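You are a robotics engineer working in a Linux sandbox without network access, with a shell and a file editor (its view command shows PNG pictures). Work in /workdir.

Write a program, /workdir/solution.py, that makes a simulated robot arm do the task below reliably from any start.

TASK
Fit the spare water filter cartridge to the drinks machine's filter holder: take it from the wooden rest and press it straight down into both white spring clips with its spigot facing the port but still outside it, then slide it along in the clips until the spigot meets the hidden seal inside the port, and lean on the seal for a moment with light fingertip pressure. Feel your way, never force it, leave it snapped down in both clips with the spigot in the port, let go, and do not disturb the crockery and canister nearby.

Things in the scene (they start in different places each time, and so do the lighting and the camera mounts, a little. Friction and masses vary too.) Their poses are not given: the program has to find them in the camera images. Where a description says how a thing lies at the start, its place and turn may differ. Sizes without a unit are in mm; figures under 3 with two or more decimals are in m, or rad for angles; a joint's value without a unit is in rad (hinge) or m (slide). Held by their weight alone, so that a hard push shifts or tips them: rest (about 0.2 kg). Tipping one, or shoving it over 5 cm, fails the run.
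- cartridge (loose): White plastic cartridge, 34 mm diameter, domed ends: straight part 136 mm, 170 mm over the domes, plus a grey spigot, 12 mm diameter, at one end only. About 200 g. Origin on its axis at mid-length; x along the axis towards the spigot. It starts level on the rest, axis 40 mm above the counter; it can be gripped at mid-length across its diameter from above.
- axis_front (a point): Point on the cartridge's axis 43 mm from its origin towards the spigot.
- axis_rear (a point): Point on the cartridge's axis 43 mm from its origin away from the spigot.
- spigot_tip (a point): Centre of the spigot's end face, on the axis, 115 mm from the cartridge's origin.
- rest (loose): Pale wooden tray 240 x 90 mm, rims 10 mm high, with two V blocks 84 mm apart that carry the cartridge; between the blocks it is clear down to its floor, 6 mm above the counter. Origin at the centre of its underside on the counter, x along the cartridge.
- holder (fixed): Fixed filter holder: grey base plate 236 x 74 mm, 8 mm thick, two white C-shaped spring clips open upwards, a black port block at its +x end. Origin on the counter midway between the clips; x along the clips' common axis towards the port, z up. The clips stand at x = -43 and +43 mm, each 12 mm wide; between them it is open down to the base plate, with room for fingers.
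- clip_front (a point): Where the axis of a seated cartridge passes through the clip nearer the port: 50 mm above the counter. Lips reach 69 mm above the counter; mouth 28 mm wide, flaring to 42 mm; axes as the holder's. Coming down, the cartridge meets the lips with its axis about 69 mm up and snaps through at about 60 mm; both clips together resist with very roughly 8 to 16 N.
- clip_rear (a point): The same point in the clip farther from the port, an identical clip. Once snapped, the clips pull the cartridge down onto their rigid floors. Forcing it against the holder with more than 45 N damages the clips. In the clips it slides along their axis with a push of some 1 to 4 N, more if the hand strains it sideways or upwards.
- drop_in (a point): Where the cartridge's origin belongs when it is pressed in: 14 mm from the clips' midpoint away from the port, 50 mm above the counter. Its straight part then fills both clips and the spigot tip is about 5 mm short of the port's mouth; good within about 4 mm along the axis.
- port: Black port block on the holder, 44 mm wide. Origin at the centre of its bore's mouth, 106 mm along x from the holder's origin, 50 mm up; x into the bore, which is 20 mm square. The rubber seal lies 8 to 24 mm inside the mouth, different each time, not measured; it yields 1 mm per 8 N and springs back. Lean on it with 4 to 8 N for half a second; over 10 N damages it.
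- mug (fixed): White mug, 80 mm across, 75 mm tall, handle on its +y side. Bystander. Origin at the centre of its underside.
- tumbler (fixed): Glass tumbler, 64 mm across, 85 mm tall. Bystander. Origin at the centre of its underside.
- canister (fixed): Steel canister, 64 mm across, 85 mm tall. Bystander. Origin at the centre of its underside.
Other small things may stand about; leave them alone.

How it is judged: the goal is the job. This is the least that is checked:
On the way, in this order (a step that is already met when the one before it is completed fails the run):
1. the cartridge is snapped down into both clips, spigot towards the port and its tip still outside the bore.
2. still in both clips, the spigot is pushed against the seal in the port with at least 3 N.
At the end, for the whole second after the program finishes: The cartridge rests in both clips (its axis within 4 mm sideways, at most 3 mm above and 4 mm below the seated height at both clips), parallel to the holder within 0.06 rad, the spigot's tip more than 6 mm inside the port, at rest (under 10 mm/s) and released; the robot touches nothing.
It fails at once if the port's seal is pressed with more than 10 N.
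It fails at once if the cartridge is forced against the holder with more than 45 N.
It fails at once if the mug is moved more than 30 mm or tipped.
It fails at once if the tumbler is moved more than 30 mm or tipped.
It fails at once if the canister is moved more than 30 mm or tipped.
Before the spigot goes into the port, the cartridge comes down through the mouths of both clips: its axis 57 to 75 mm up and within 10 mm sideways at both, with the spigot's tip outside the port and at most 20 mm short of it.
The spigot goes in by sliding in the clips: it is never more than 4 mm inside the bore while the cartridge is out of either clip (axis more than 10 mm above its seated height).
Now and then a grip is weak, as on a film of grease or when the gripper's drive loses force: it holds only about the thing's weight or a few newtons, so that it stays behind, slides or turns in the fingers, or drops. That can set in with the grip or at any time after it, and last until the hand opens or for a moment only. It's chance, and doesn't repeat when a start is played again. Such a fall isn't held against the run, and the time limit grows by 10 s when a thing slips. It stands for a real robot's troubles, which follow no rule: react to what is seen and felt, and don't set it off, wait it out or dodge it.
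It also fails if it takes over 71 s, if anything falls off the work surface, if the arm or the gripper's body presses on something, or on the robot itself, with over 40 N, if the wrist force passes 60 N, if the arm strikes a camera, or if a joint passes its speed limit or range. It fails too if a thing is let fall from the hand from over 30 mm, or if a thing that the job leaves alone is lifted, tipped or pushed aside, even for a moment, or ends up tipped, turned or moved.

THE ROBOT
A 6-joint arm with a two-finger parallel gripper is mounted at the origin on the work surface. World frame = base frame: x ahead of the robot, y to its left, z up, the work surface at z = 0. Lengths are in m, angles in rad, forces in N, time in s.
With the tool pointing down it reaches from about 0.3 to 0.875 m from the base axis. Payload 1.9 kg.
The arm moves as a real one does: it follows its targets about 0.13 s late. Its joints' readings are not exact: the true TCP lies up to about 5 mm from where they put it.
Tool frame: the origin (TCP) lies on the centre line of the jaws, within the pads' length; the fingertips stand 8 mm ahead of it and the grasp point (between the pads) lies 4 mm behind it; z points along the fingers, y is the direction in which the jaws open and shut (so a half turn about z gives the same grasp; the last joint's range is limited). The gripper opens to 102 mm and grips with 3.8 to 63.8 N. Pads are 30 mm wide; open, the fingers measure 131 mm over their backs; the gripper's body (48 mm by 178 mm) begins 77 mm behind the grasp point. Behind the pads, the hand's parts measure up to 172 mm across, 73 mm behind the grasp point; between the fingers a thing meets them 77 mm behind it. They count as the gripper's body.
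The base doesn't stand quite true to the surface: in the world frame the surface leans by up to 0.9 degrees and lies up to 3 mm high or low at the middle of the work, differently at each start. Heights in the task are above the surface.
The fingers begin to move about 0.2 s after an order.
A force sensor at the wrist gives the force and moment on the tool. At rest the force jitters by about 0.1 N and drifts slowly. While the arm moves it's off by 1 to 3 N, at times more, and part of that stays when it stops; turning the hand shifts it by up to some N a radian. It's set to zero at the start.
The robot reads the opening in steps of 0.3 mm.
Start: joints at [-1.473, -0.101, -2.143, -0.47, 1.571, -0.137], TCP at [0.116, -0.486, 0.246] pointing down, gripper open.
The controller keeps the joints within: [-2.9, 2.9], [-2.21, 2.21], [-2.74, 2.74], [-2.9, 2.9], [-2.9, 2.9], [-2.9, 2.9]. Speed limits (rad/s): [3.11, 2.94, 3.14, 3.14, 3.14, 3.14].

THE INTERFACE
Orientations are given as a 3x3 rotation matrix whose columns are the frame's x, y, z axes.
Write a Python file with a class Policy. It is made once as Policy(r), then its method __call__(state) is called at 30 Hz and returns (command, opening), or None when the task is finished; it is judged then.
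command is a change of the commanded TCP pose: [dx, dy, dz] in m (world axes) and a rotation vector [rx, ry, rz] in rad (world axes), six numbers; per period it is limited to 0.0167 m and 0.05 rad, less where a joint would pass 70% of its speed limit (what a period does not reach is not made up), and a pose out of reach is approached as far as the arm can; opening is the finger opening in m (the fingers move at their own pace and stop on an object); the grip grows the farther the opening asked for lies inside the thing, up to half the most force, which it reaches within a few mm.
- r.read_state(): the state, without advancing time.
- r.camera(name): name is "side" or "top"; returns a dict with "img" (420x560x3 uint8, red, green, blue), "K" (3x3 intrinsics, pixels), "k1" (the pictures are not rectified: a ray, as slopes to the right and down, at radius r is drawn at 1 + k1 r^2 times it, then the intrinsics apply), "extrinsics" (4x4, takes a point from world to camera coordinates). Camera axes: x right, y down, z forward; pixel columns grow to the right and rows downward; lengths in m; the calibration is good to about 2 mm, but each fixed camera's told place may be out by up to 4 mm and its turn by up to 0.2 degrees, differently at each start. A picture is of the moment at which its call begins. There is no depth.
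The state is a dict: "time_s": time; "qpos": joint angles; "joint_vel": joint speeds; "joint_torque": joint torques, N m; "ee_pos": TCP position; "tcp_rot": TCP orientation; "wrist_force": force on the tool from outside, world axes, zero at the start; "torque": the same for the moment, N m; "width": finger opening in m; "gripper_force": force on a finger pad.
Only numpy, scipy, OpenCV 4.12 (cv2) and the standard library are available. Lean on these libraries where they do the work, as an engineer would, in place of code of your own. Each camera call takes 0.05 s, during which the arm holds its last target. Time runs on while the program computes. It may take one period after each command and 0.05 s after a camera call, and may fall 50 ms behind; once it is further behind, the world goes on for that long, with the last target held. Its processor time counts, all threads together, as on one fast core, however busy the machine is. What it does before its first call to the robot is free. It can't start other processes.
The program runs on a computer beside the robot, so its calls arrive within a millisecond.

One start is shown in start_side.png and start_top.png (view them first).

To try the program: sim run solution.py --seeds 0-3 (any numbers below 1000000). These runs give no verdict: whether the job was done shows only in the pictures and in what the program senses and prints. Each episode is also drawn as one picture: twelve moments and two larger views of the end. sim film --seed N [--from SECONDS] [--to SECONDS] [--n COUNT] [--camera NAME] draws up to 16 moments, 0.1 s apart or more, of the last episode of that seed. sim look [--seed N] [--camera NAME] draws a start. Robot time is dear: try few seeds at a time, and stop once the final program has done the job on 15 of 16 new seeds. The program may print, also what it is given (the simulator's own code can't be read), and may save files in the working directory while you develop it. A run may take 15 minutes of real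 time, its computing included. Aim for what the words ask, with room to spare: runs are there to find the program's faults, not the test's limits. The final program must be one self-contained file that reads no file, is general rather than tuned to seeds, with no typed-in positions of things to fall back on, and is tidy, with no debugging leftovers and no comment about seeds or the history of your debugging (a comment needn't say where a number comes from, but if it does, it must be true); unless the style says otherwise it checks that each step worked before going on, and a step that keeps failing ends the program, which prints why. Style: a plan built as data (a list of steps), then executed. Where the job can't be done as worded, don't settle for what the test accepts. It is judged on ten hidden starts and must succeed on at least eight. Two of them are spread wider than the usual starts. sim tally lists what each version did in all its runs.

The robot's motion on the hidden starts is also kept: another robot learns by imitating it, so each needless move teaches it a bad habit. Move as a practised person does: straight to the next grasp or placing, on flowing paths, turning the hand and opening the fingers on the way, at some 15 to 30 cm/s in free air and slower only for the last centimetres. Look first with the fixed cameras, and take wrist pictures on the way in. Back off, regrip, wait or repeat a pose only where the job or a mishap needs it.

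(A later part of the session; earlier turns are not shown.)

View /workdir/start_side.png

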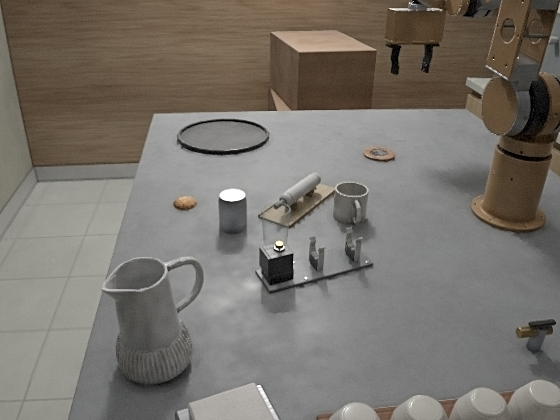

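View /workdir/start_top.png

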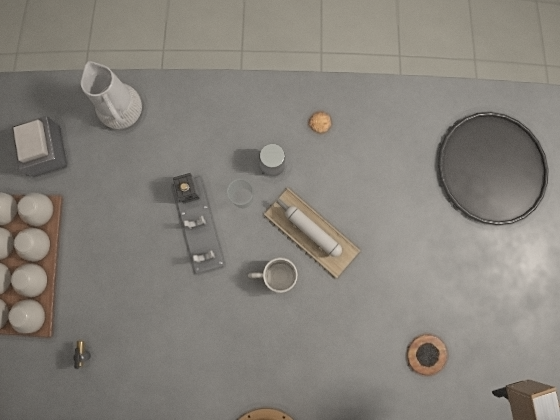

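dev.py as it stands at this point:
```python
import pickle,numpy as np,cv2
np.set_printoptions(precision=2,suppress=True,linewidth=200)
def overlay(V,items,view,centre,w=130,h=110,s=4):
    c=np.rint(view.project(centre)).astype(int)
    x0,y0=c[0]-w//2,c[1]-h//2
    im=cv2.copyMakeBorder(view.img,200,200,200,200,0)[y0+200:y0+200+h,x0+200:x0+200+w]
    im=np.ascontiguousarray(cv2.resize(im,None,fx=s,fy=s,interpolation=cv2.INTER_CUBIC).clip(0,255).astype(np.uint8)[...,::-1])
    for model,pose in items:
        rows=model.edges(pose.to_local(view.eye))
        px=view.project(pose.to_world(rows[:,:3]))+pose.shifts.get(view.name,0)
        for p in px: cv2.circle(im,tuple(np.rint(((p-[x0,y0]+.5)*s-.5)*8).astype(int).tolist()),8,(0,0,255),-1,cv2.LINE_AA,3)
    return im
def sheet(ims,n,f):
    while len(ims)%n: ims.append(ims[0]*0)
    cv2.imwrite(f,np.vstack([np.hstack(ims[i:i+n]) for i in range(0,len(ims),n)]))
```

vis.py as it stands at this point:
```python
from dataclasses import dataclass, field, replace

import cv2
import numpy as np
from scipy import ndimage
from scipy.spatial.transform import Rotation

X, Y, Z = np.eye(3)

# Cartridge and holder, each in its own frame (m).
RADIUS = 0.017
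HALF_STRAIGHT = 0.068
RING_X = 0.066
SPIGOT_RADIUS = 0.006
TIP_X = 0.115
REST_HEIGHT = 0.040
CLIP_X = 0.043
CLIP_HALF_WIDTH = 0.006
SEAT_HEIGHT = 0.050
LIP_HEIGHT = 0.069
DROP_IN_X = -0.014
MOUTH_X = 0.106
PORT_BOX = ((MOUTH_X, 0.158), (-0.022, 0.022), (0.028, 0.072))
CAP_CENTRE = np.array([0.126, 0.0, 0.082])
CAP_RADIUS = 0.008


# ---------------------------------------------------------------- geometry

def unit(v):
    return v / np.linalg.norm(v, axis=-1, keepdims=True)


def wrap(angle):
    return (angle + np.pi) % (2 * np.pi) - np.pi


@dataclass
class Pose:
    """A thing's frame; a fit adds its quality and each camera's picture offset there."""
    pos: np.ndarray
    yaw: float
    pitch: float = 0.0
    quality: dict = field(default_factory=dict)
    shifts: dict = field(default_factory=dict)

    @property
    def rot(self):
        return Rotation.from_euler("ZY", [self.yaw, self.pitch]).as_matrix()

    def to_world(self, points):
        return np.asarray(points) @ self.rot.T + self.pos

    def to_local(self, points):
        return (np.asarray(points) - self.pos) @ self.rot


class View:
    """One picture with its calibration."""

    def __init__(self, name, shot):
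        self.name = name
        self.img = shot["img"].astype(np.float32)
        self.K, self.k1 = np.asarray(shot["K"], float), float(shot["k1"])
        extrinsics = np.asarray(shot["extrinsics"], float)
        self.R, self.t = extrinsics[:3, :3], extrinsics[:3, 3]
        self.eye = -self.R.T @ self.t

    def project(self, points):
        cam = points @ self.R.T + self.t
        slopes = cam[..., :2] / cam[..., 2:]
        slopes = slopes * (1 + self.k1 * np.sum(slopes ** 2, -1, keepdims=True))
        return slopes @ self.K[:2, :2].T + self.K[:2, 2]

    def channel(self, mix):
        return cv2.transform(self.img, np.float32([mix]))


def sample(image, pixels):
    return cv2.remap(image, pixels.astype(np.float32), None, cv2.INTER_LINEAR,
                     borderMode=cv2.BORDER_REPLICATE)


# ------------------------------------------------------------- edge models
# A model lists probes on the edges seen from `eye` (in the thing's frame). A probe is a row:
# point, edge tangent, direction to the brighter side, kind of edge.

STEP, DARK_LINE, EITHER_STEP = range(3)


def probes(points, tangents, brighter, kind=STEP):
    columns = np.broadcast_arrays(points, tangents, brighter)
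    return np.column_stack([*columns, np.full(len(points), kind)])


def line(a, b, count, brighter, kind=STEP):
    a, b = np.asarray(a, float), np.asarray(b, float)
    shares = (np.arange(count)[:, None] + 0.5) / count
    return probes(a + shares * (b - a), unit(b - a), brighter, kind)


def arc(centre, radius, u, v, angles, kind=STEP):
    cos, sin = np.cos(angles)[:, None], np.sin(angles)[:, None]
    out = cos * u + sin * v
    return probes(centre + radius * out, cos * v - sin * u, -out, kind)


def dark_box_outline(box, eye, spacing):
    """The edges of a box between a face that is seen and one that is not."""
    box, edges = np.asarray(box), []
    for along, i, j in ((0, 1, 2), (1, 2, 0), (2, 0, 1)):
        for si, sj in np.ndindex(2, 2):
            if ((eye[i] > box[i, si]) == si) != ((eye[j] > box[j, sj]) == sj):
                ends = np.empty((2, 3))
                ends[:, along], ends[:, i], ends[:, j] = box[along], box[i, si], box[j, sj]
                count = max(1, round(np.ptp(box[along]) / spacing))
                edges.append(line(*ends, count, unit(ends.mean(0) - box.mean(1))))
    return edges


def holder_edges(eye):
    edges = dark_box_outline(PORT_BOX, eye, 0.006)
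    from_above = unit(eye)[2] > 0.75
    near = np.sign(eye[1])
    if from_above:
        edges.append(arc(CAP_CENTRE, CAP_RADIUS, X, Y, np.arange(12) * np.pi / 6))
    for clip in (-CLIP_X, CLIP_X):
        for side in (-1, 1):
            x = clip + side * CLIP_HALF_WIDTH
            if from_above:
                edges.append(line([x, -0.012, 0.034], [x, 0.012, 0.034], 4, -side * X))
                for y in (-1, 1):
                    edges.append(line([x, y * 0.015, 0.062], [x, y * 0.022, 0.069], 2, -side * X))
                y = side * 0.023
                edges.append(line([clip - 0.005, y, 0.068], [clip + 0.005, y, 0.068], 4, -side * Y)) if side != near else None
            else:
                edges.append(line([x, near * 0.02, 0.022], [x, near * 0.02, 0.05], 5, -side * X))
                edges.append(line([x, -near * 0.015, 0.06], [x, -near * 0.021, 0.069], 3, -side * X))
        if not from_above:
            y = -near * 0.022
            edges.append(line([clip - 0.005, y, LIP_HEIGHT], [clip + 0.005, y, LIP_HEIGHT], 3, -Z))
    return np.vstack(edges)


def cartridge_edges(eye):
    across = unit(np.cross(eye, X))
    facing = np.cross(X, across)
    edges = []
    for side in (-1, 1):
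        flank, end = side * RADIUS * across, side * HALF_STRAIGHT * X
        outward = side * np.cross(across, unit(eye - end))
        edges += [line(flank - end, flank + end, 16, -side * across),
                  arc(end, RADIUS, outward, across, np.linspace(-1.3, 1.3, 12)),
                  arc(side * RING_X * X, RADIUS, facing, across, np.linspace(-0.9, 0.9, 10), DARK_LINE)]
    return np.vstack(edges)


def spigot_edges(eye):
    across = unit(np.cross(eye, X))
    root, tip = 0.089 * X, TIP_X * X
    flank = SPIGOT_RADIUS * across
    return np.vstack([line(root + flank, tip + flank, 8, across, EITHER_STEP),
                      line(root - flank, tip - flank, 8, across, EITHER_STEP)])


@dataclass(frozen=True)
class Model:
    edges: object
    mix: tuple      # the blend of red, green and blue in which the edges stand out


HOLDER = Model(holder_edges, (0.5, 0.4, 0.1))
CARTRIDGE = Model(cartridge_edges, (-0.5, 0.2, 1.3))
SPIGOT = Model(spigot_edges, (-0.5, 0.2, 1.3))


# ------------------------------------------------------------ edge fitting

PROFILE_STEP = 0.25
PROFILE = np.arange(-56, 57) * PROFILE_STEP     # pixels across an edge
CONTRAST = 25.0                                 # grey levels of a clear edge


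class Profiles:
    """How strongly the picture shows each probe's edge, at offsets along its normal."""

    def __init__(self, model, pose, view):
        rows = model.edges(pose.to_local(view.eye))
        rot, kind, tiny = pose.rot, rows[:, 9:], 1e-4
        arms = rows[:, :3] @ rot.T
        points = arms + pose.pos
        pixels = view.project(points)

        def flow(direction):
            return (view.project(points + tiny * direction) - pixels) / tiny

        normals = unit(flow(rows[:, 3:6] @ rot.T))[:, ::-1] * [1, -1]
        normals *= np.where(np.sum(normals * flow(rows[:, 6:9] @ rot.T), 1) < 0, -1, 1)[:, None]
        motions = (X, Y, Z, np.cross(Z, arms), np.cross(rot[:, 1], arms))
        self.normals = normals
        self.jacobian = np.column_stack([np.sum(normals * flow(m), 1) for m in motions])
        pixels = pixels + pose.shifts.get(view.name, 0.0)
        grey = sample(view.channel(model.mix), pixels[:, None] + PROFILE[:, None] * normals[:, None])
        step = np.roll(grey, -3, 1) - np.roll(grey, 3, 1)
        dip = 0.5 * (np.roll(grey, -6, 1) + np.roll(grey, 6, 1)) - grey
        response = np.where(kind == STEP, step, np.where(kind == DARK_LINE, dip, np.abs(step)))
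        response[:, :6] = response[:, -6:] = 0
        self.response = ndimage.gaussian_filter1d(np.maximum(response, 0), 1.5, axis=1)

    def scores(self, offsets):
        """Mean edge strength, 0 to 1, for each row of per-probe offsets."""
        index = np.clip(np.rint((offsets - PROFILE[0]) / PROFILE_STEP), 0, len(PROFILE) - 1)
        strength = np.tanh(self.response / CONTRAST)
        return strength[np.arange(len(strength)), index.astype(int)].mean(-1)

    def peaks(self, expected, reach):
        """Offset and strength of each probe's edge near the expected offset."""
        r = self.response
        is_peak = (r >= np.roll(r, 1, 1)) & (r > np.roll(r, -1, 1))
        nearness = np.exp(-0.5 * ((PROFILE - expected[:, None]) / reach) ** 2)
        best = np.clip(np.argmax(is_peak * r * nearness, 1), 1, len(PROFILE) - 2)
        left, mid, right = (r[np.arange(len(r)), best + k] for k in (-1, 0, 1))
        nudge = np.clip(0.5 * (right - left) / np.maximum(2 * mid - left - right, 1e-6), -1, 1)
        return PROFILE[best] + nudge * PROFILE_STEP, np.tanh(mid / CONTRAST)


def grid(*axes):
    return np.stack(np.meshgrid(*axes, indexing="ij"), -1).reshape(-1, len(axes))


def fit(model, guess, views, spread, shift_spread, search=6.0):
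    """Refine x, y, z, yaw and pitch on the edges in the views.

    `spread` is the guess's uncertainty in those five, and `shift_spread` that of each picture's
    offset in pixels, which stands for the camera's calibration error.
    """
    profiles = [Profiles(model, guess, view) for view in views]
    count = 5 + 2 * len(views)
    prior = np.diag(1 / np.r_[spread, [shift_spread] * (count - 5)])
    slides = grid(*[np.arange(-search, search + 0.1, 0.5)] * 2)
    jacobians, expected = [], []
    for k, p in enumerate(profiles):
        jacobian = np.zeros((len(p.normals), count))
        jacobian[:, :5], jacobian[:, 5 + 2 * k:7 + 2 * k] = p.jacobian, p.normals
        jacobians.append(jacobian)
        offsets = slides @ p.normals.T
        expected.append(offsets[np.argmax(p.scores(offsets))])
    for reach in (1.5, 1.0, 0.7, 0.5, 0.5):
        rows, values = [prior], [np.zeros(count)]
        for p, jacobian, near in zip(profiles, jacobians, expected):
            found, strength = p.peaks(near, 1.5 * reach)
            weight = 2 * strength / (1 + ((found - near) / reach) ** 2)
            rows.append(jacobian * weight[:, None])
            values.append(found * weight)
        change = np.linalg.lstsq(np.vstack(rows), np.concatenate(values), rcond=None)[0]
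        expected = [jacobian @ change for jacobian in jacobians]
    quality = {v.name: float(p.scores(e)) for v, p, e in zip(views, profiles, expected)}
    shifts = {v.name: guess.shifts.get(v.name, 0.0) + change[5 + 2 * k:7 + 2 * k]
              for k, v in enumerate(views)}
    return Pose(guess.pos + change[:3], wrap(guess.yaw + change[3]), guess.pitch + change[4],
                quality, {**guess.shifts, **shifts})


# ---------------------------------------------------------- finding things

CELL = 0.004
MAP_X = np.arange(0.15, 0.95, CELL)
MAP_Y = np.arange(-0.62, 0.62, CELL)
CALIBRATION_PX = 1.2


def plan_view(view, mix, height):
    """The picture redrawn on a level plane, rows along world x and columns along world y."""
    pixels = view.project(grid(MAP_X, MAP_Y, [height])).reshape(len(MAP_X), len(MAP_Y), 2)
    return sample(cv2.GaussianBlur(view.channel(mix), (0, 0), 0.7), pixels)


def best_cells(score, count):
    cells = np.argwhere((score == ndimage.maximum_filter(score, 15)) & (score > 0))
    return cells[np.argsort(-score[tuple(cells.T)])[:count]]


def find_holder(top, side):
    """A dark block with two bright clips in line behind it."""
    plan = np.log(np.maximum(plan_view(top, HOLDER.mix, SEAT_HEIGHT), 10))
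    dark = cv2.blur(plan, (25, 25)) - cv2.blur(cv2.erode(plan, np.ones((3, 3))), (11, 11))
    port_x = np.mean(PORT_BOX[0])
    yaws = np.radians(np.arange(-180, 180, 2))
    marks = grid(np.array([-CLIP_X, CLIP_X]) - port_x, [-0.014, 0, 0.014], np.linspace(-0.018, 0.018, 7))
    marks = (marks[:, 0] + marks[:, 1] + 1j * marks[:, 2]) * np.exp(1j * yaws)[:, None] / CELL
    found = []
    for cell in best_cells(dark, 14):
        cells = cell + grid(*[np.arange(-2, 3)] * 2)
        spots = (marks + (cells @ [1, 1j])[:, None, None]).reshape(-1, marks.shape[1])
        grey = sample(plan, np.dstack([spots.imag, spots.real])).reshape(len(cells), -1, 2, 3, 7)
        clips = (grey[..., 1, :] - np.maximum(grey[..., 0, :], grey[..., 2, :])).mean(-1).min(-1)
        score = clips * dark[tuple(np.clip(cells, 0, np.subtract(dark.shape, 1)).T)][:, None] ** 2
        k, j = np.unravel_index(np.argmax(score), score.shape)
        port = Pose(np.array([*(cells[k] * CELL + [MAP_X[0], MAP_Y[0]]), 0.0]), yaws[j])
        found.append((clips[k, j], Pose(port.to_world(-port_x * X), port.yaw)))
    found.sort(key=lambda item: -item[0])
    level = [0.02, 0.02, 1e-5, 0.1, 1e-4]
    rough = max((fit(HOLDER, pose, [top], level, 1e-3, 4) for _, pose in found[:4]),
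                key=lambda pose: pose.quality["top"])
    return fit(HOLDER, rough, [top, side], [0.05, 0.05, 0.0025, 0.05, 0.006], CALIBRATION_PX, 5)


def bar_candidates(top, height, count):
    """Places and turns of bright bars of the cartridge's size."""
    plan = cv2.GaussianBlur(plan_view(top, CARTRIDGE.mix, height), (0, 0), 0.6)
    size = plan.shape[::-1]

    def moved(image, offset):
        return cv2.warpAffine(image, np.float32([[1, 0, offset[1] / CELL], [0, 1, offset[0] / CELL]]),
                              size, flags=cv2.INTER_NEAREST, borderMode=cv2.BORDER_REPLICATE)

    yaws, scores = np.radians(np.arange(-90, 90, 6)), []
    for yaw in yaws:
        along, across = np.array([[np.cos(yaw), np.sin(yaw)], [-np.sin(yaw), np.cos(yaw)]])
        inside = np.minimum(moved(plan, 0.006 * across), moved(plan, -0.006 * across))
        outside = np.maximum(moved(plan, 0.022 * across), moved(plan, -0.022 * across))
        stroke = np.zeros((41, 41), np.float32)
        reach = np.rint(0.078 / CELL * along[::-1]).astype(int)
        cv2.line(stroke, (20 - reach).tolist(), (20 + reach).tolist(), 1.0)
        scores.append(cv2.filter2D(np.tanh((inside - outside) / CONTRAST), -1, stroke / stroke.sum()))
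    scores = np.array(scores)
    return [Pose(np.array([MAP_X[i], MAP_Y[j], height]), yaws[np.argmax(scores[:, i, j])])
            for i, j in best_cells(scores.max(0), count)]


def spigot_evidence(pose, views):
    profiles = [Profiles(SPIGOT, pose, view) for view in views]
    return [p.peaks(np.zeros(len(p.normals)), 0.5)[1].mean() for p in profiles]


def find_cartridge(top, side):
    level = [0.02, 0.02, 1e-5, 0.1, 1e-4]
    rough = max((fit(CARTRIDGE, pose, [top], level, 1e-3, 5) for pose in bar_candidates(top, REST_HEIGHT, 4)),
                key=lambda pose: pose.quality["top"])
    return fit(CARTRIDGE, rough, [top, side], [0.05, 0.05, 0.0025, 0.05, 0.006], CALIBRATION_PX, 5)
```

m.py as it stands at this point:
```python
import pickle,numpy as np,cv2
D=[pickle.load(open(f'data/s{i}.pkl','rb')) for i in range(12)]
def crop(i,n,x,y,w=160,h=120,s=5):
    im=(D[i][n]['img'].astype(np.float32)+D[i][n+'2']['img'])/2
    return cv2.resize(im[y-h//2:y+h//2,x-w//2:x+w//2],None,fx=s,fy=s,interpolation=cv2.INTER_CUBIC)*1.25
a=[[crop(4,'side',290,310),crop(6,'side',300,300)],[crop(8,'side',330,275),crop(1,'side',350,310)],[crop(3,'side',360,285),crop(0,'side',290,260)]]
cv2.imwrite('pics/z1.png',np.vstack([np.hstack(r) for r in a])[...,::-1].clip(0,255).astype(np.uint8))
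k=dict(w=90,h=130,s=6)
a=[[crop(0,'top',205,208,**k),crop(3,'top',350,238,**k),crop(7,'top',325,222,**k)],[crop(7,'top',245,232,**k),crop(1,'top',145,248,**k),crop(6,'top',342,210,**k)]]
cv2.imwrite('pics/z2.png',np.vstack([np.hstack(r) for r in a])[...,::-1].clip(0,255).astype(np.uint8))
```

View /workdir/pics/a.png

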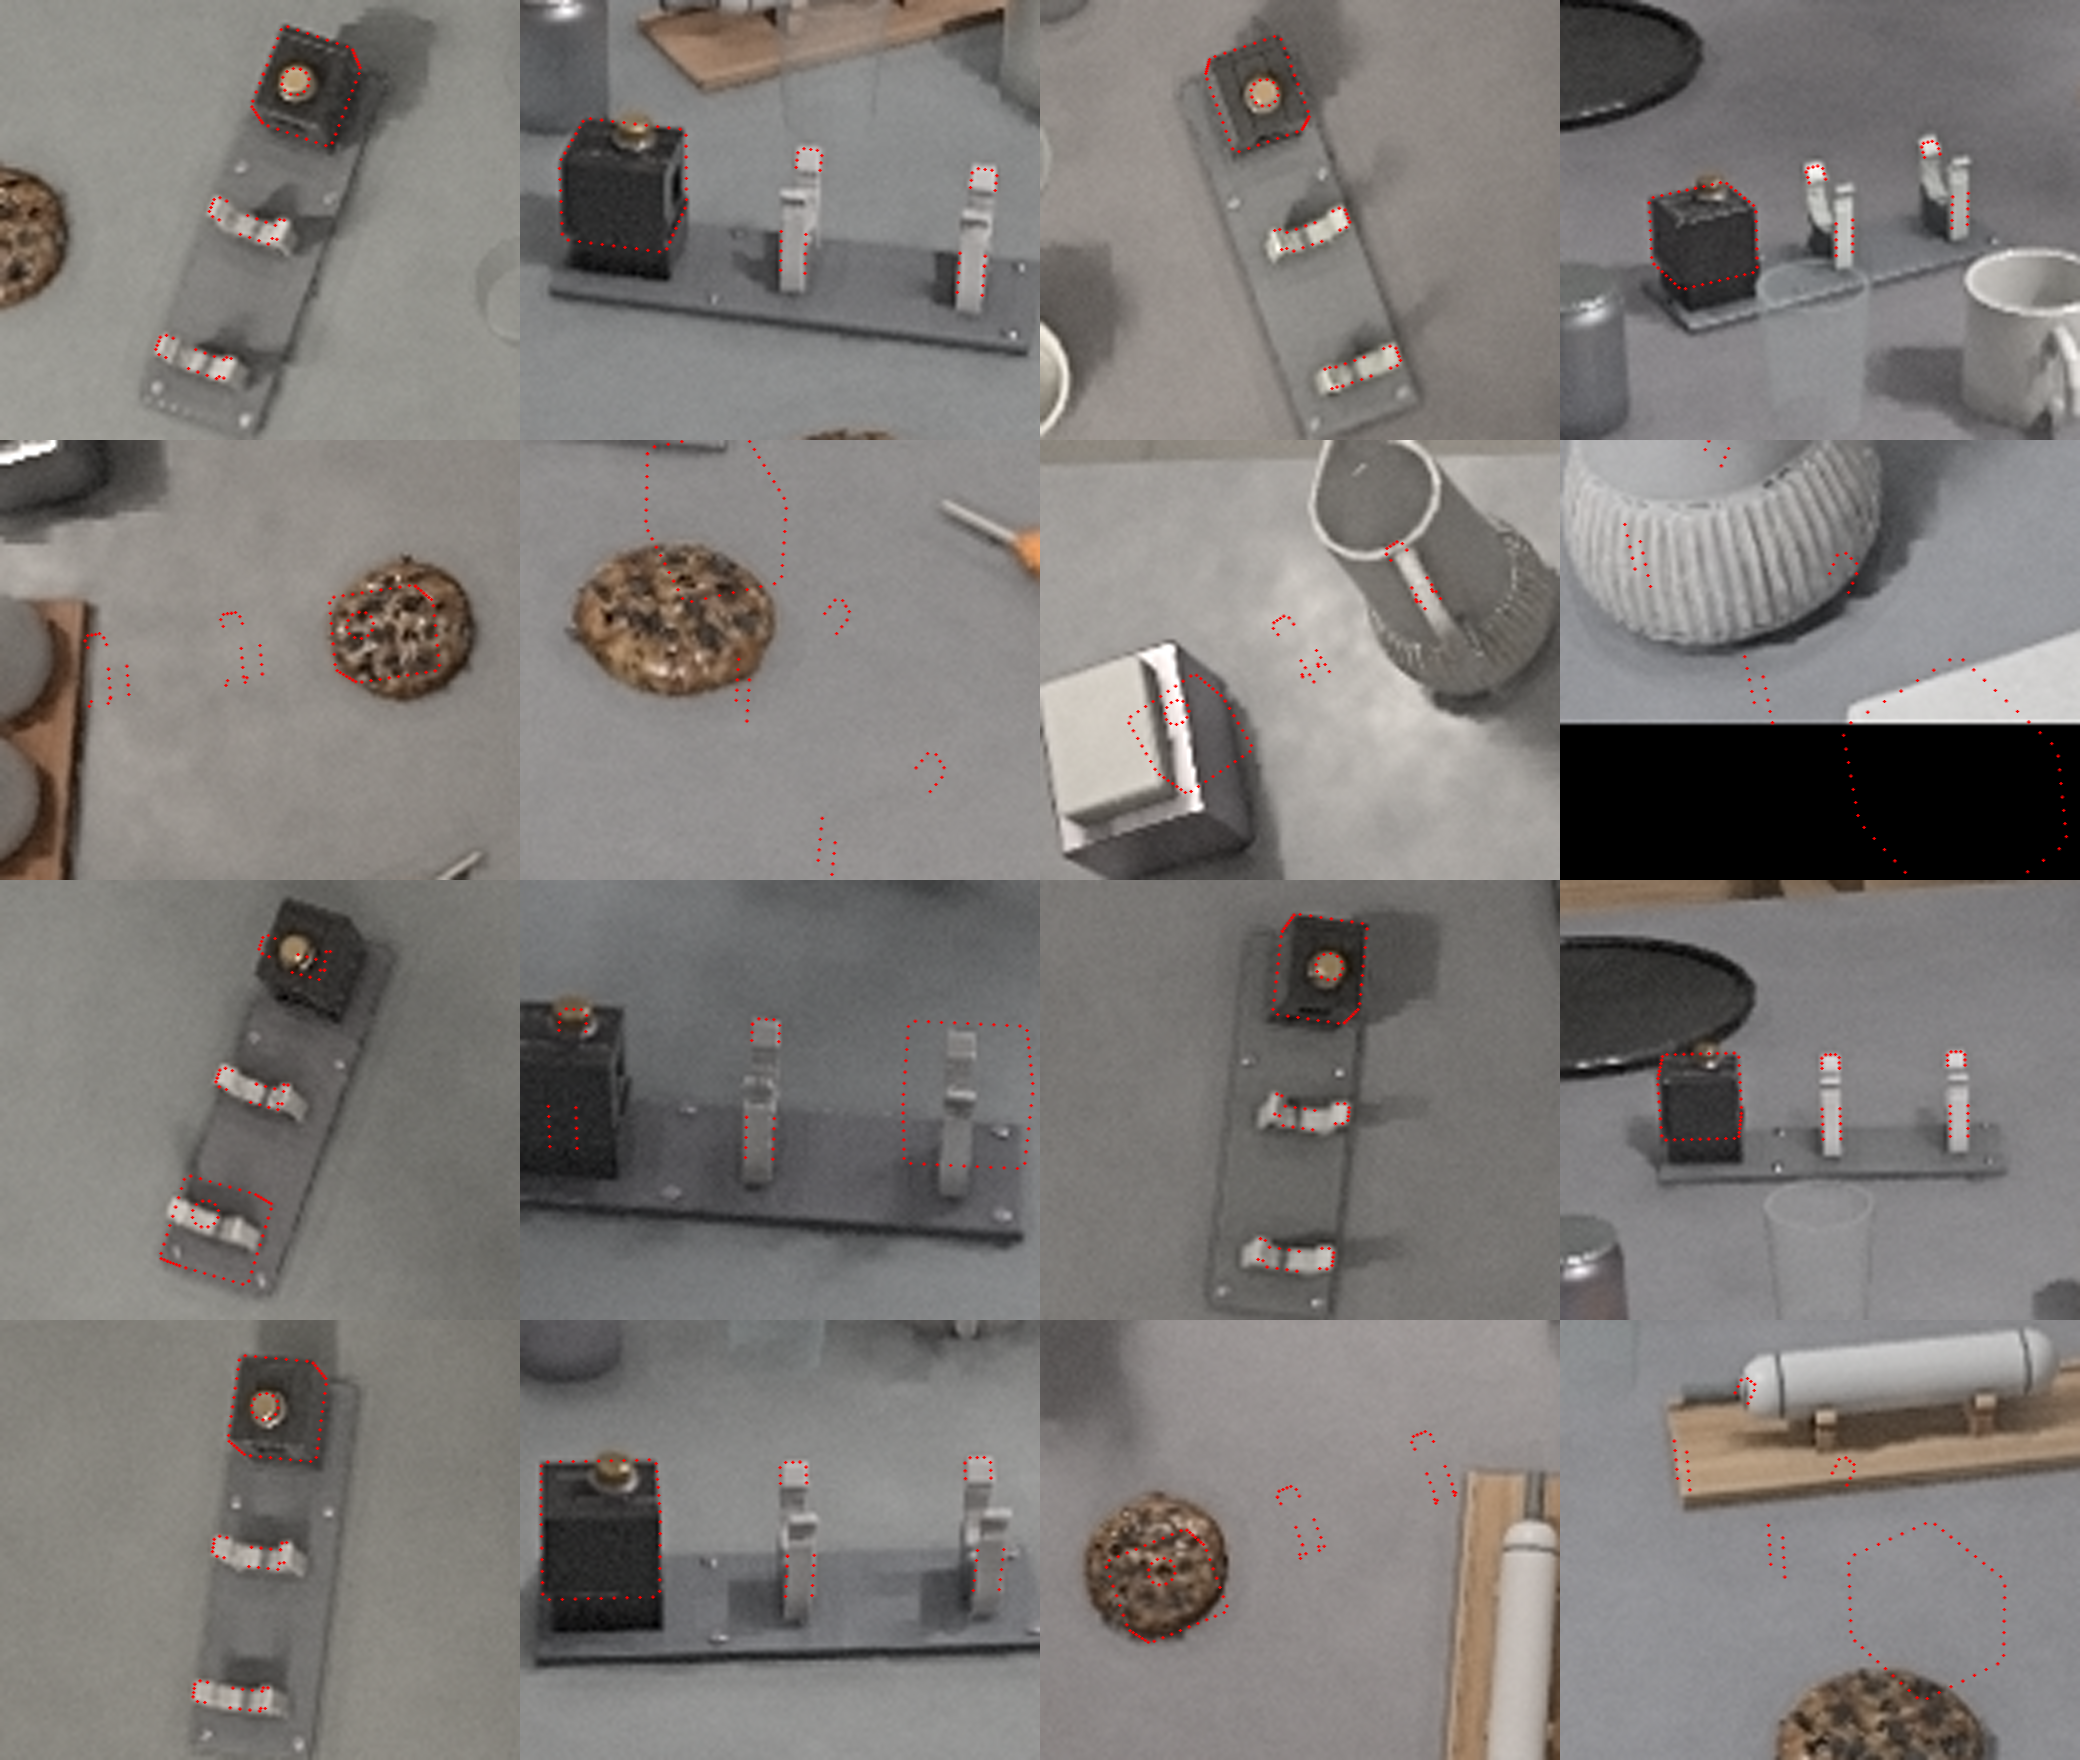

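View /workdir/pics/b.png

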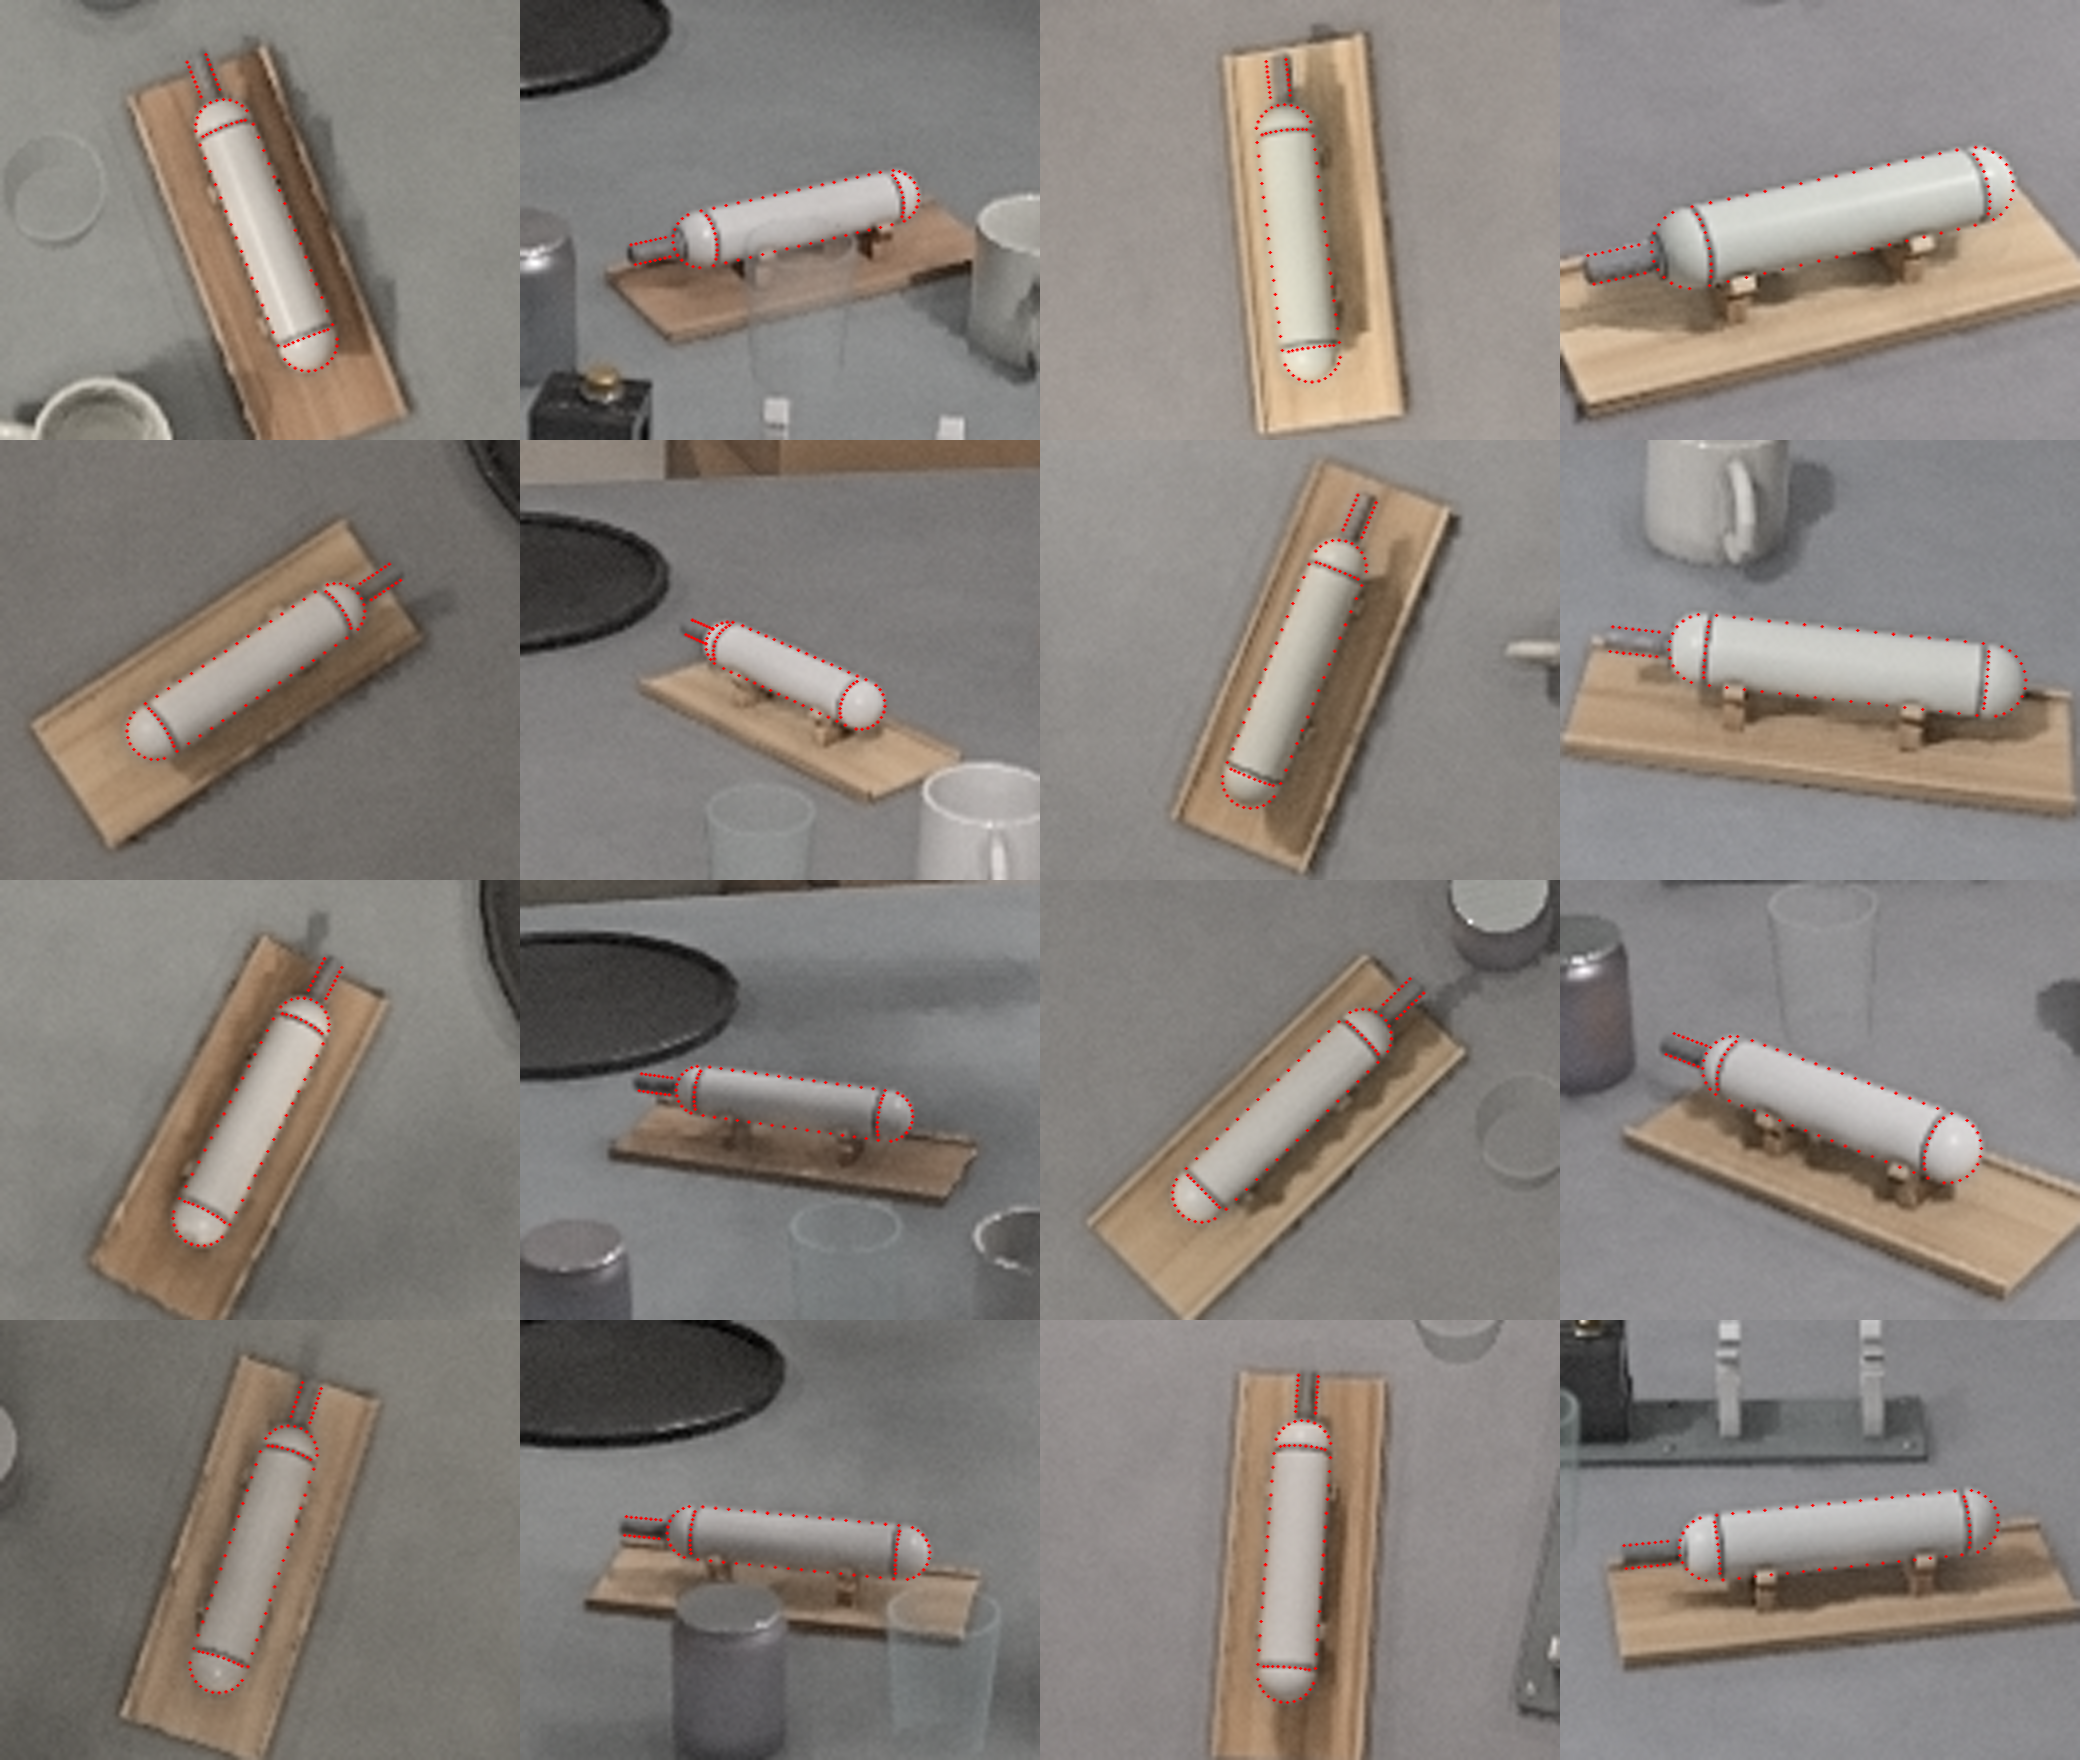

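```bash
cd /workdir; python3 - <<'E'
s=open('vis.py').read()
a=s.index('def find_holder');b=s.index('def bar_candidates')
s=s[:a]+'''def find_holder(top, side):
    """A brass cap on a dark block, with two bright clips in line behind it."""
    grey = top.channel(HOLDER.mix)
    plan = np.log(np.maximum(plan_view(top, (1, 0, 0), CAP_CENTRE[2]), 10))
    ring = cv2.circle(np.zeros((9, 9), np.uint8), (4, 4), 4, 1)
    caps = cv2.blur(plan, (3, 3)) - ndimage.percentile_filter(plan, 80, footprint=ring)
    yaws = np.radians(np.arange(-180, 180, 1.5))
    marks = grid([-0.003, 0, 0.003], [-CLIP_X, CLIP_X], [-0.014, 0, 0.014], np.linspace(-0.018, 0.018, 7))
    marks = np.column_stack([marks[:, :3].sum(1), marks[:, 3], np.full(len(marks), 0.042)])
    marks = (marks - CAP_CENTRE) @ Rotation.from_rotvec(yaws[:, None] * Z).as_matrix().transpose(0, 2, 1)
    found = []
    for i, j in best_cells(caps, 6):
        cap = np.array([MAP_X[i], MAP_Y[j], CAP_CENTRE[2]])
        seen = sample(grey, top.project(cap + marks)).reshape(len(yaws), 3, 2, 3, 7)
        clips = (seen[..., 1, :] - np.maximum(seen[..., 0, :], seen[..., 2, :])).mean(-1)
        yaw = yaws[np.argmax(clips.min(2).max(1))]
        guess = Pose(Pose(cap, yaw).to_world(-CAP_CENTRE), yaw)
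        found.append(fit(HOLDER, guess, [top], [0.02, 0.02, 1e-5, 0.1, 1e-4], 1e-3, 3))
    rough = max(found, key=lambda pose: pose.quality["top"])
    return fit(HOLDER, rough, [top, side], [0.05, 0.05, 0.0025, 0.05, 0.006], CALIBRATION_PX, 6)


'''+s[b:]
a=s.index('def dark_box_outline');b=s.index('def cartridge_edges')
s=s[:a]+'''G=dict(px1=.158,ptop=.072,pbot=.028,qx0=.106,qx1=.154,qy=.022,capx=.126,capz=.082,capr=.009,floor=.035,tipy=.023,tipz=.068,sy=.02,ty=.022,hw=.006,py=.022)
def dark_box_outline(box, eye, skip_z=None, spacing=0.006):
    """The edges of a box between a face that is seen and one that is not."""
    box, edges = np.asarray(box), []
    for along, i, j in ((0, 1, 2), (1, 2, 0), (2, 0, 1)):
        for si, sj in np.ndindex(2, 2):
            ends = np.empty((2, 3))
            ends[:, along], ends[:, i], ends[:, j] = box[along], box[i, si], box[j, sj]
            on_outline = ((eye[i] > box[i, si]) == si) != ((eye[j] > box[j, sj]) == sj)
            if on_outline and not np.all(ends[:, 2] == skip_z):
                count = max(1, round(np.ptp(box[along]) * np.linalg.norm(np.delete(unit(eye), along)) / spacing))
                edges.append(line(*ends, count, unit(ends.mean(0) - box.mean(1))))
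    return edges


def holder_edges(eye):
    g=type('g',(),G)
    edges = dark_box_outline(((MOUTH_X,g.px1),(-g.py,g.py),(g.pbot,g.ptop)), eye, g.pbot)
    edges += dark_box_outline(((g.qx0,g.qx1),(-g.qy,g.qy),(.008,g.pbot)), eye, g.pbot, 0.012)
    from_above = unit(eye)[2] > 0.75
    near = np.sign(eye[1])
    if from_above:
        edges.append(arc(np.array([g.capx,0,g.capz]), g.capr, X, Y, np.arange(12) * np.pi / 6))
    for clip in (-CLIP_X, CLIP_X):
        for side in (-1, 1):
            x = clip + side * g.hw
            if from_above:
                edges.append(line([x, -0.012, g.floor], [x, 0.012, g.floor], 4, -side * X))
                for y in (-1, 1):
                    edges.append(line([x, y * 0.015, 0.062], [x, y * 0.022, 0.069], 2, -side * X))
                y = side * g.tipy
                edges.append(line([clip - 0.005, y, g.tipz], [clip + 0.005, y, g.tipz], 5, -side * Y)) if side != near else None
            else:
                edges.append(line([x, near * g.sy, 0.022], [x, near * g.sy, 0.05], 5, -side * X))
                edges.append(line([x, -near * 0.015, 0.06], [x, -near * 0.021, 0.069], 3, -side * X))
        if not from_above:
            y = -near * g.ty
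            edges.append(line([clip - 0.005, y, LIP_HEIGHT], [clip + 0.005, y, LIP_HEIGHT], 3, -Z))
    return np.vstack(edges)


'''+s[b:]
open('vis.py','w').write(s)
E
cat > t2.py <<'E'
from dev import *
import vis as V
cv2.setNumThreads(1)
S=[]
for i in range(12):
    d=pickle.load(open(f'data/s{i}.pkl','rb'))
    v=[V.View('top',d['top']),V.View('side',d['side'])]
    S.append((v,V.find_holder(*v),V.find_cartridge(*v))); print(i,S[-1][1].pos*1e3,np.degrees(S[-1][1].yaw),S[-1][1].quality)
def ev(m,k):
    t=0
    for s in S:
        p=V.fit(m,s[k],s[0],[.05,.05,.0025,.05,.006],1.2,1)
        V.CONTRAST=60
        for v in s[0]:
            P=V.Profiles(m,p,v);t+=P.scores(np.zeros(len(P.normals)))
        V.CONTRAST=25
    return t/24
ds=np.array([-3,-2,-1,-.5,0,.5,1,2,3])*1e-3
for it in range(2):
  for k in V.G:
    b=V.G[k];r=[]
    for d in ds: V.G[k]=b+d;r.append(ev(V.HOLDER,1))
    V.G[k]=b+ds[np.argmax(r)];print(k,round(V.G[k]*1e3,1),np.array(r)*100)
for k in('RING_X','RADIUS','HALF_STRAIGHT'):
    b=getattr(V,k);r=[]
    for d in ds: setattr(V,k,b+d);r.append(ev(V.CARTRIDGE,2))
    setattr(V,k,b+ds[np.argmax(r)]);print(k,getattr(V,k),np.array(r)*100)
E
python3 t2.py
```

```text
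0 [543.98 180.99   1.71] -19.728537220018392 {'top': 0.8482943773269653, 'side': 0.7908701300621033}
1 [ 475.82 -163.44   -0.19] 18.26731943482034 {'top': 0.7861014604568481, 'side': 0.8983348608016968}
2 [606.22 164.33  -0.88] -16.75675021846332 {'top': 0.7924715876579285, 'side': 0.8621647953987122}
3 [ 456.54 -162.71   -1.61] 3.3934053430654125 {'top': 0.8179000020027161, 'side': 0.8220527768135071}
4 [550.91 297.41  -1.09] -16.82517451137978 {'top': 0.8727784752845764, 'side': 0.672052800655365}
5 [ 489.08 -243.35   -2.27] -8.936693335924849 {'top': 0.821201503276825, 'side': 0.7691479921340942}
6 [518.81 253.03   1.34] -5.003823993306892 {'top': 0.8076149225234985, 'side': 0.6800792217254639}
7 [512.37 -88.45  -0.74] -11.011958410668065 {'top': 0.8818439841270447, 'side': 0.837446928024292}
8 [472.47 183.85  -0.28] 11.707221530973262 {'top': 0.7595000863075256, 'side': 0.48484665155410767}
9 [ 568.08 -142.43   -2.8 ] 11.138378972016357 {'top': 0.7546823024749756, 'side': 0.738717794418335}
10 [547.85 271.28   0.57] -14.35459419360214 {'top': 0.8015767931938171, 'side': 0.7424047589302063}
11 [540.4  110.23  -1.06] -18.519096775968585 {'top': 0.8042492866516113, 'side': 0.45075955986976624}
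px1 158.5 [50.68 52.54 53.78 54.02 54.13 54.14 53.92 52.66 50.46]
ptop 70.0 [54.35 54.52 54.46 54.34 54.14 53.83 53.41 52.49 51.74]
pbot 30.0 [54.42 54.44 54.48 54.51 54.52 54.46 54.5  54.54 54.51]
qx0 105.0 [54.27 54.58 54.68 54.64 54.54 54.38 54.17 53.73 53.36]
qx1 154.0 [54.44 54.54 54.65 54.68 54.68 54.66 54.62 54.48 54.34]
qy 21.0 [54.16 54.5  54.74 54.7  54.68 54.68 54.65 54.48 54.3 ]
capx 127.0 [54.12 54.42 54.63 54.69 54.74 54.78 54.82 54.8  54.38]
capz 84.0 [54.69 54.75 54.79 54.81 54.82 54.83 54.84 54.84 54.8 ]
capr 8.0 [53.62 54.64 55.09 55.05 54.84 54.5  54.08 53.28 52.69]
floor 36.0 [55.   55.04 55.07 55.08 55.09 55.09 55.09 55.08 55.06]
tipy 23.5 [53.24 54.09 54.77 54.97 55.09 55.12 55.03 54.57 53.83]
tipz 67.5 [55.04 55.08 55.12 55.12 55.12 55.12 55.1  55.07 55.02]
sy 20.5 [54.78 54.95 55.07 55.11 55.12 55.13 55.13 55.08 54.99]
ty 22.0 [54.63 54.89 55.04 55.08 55.13 55.12 55.09 54.97 54.79]
hw 6.5 [40.45 45.25 50.95 53.58 55.13 55.56 55.02 50.94 45.07]
py 22.0 [53.51 54.61 55.3  55.53 55.56 55.44 55.18 54.3  53.03]
px1 158.5 [52.59 54.27 55.34 55.51 55.56 55.4  55.04 53.54 51.48]
ptop 70.5 [53.59 54.52 55.24 55.43 55.56 55.59 55.57 55.32 54.64]
pbot 30.5 [55.51 55.54 55.52 55.58 55.59 55.63 55.61 55.59 55.58]
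qx0 105.0 [54.91 55.25 55.53 55.61 55.63 55.57 55.45 55.08 54.67]
qx1 154.0 [55.25 55.38 55.54 55.59 55.63 55.62 55.57 55.44 55.28]
qy 21.0 [54.78 55.09 55.42 55.54 55.63 55.58 55.54 55.5  55.31]
capx 127.0 [54.65 55.13 55.48 55.57 55.63 55.6  55.5  54.94 54.05]
capz 85.0 [55.44 55.53 55.6  55.61 55.63 55.63 55.63 55.59 55.52]
capr 8.0 [52.77 54.14 55.17 55.49 55.63 55.57 55.36 54.55 53.71]
floor 37.0 [55.52 55.56 55.6  55.62 55.63 55.63 55.63 55.63 55.6 ]
tipy 23.5 [53.99 54.8  55.39 55.57 55.63 55.61 55.47 54.96 54.14]
tipz 68.5 [55.47 55.54 55.59 55.61 55.63 55.64 55.64 55.64 55.61]
sy 20.5 [55.38 55.52 55.62 55.64 55.64 55.63 55.63 55.56 55.41]
ty 22.5 [55.05 55.37 55.55 55.61 55.64 55.65 55.63 55.54 55.39]
hw 6.5 [42.65 48.07 53.63 55.18 55.65 55.14 53.61 48.25 42.63]
py 22.0 [53.74 54.82 55.42 55.63 55.65 55.52 55.25 54.36 53.07]
RING_X 0.065 [43.61 48.35 49.37 48.47 46.42 44.24 42.84 41.29 39.44]
RADIUS 0.016 [48.46 50.23 50.69 50.29 49.37 47.6  44.55 37.73 33.49]
HALF_STRAIGHT 0.0675 [48.7  49.92 50.58 50.71 50.69 50.44 49.96 48.42 46.41]
```

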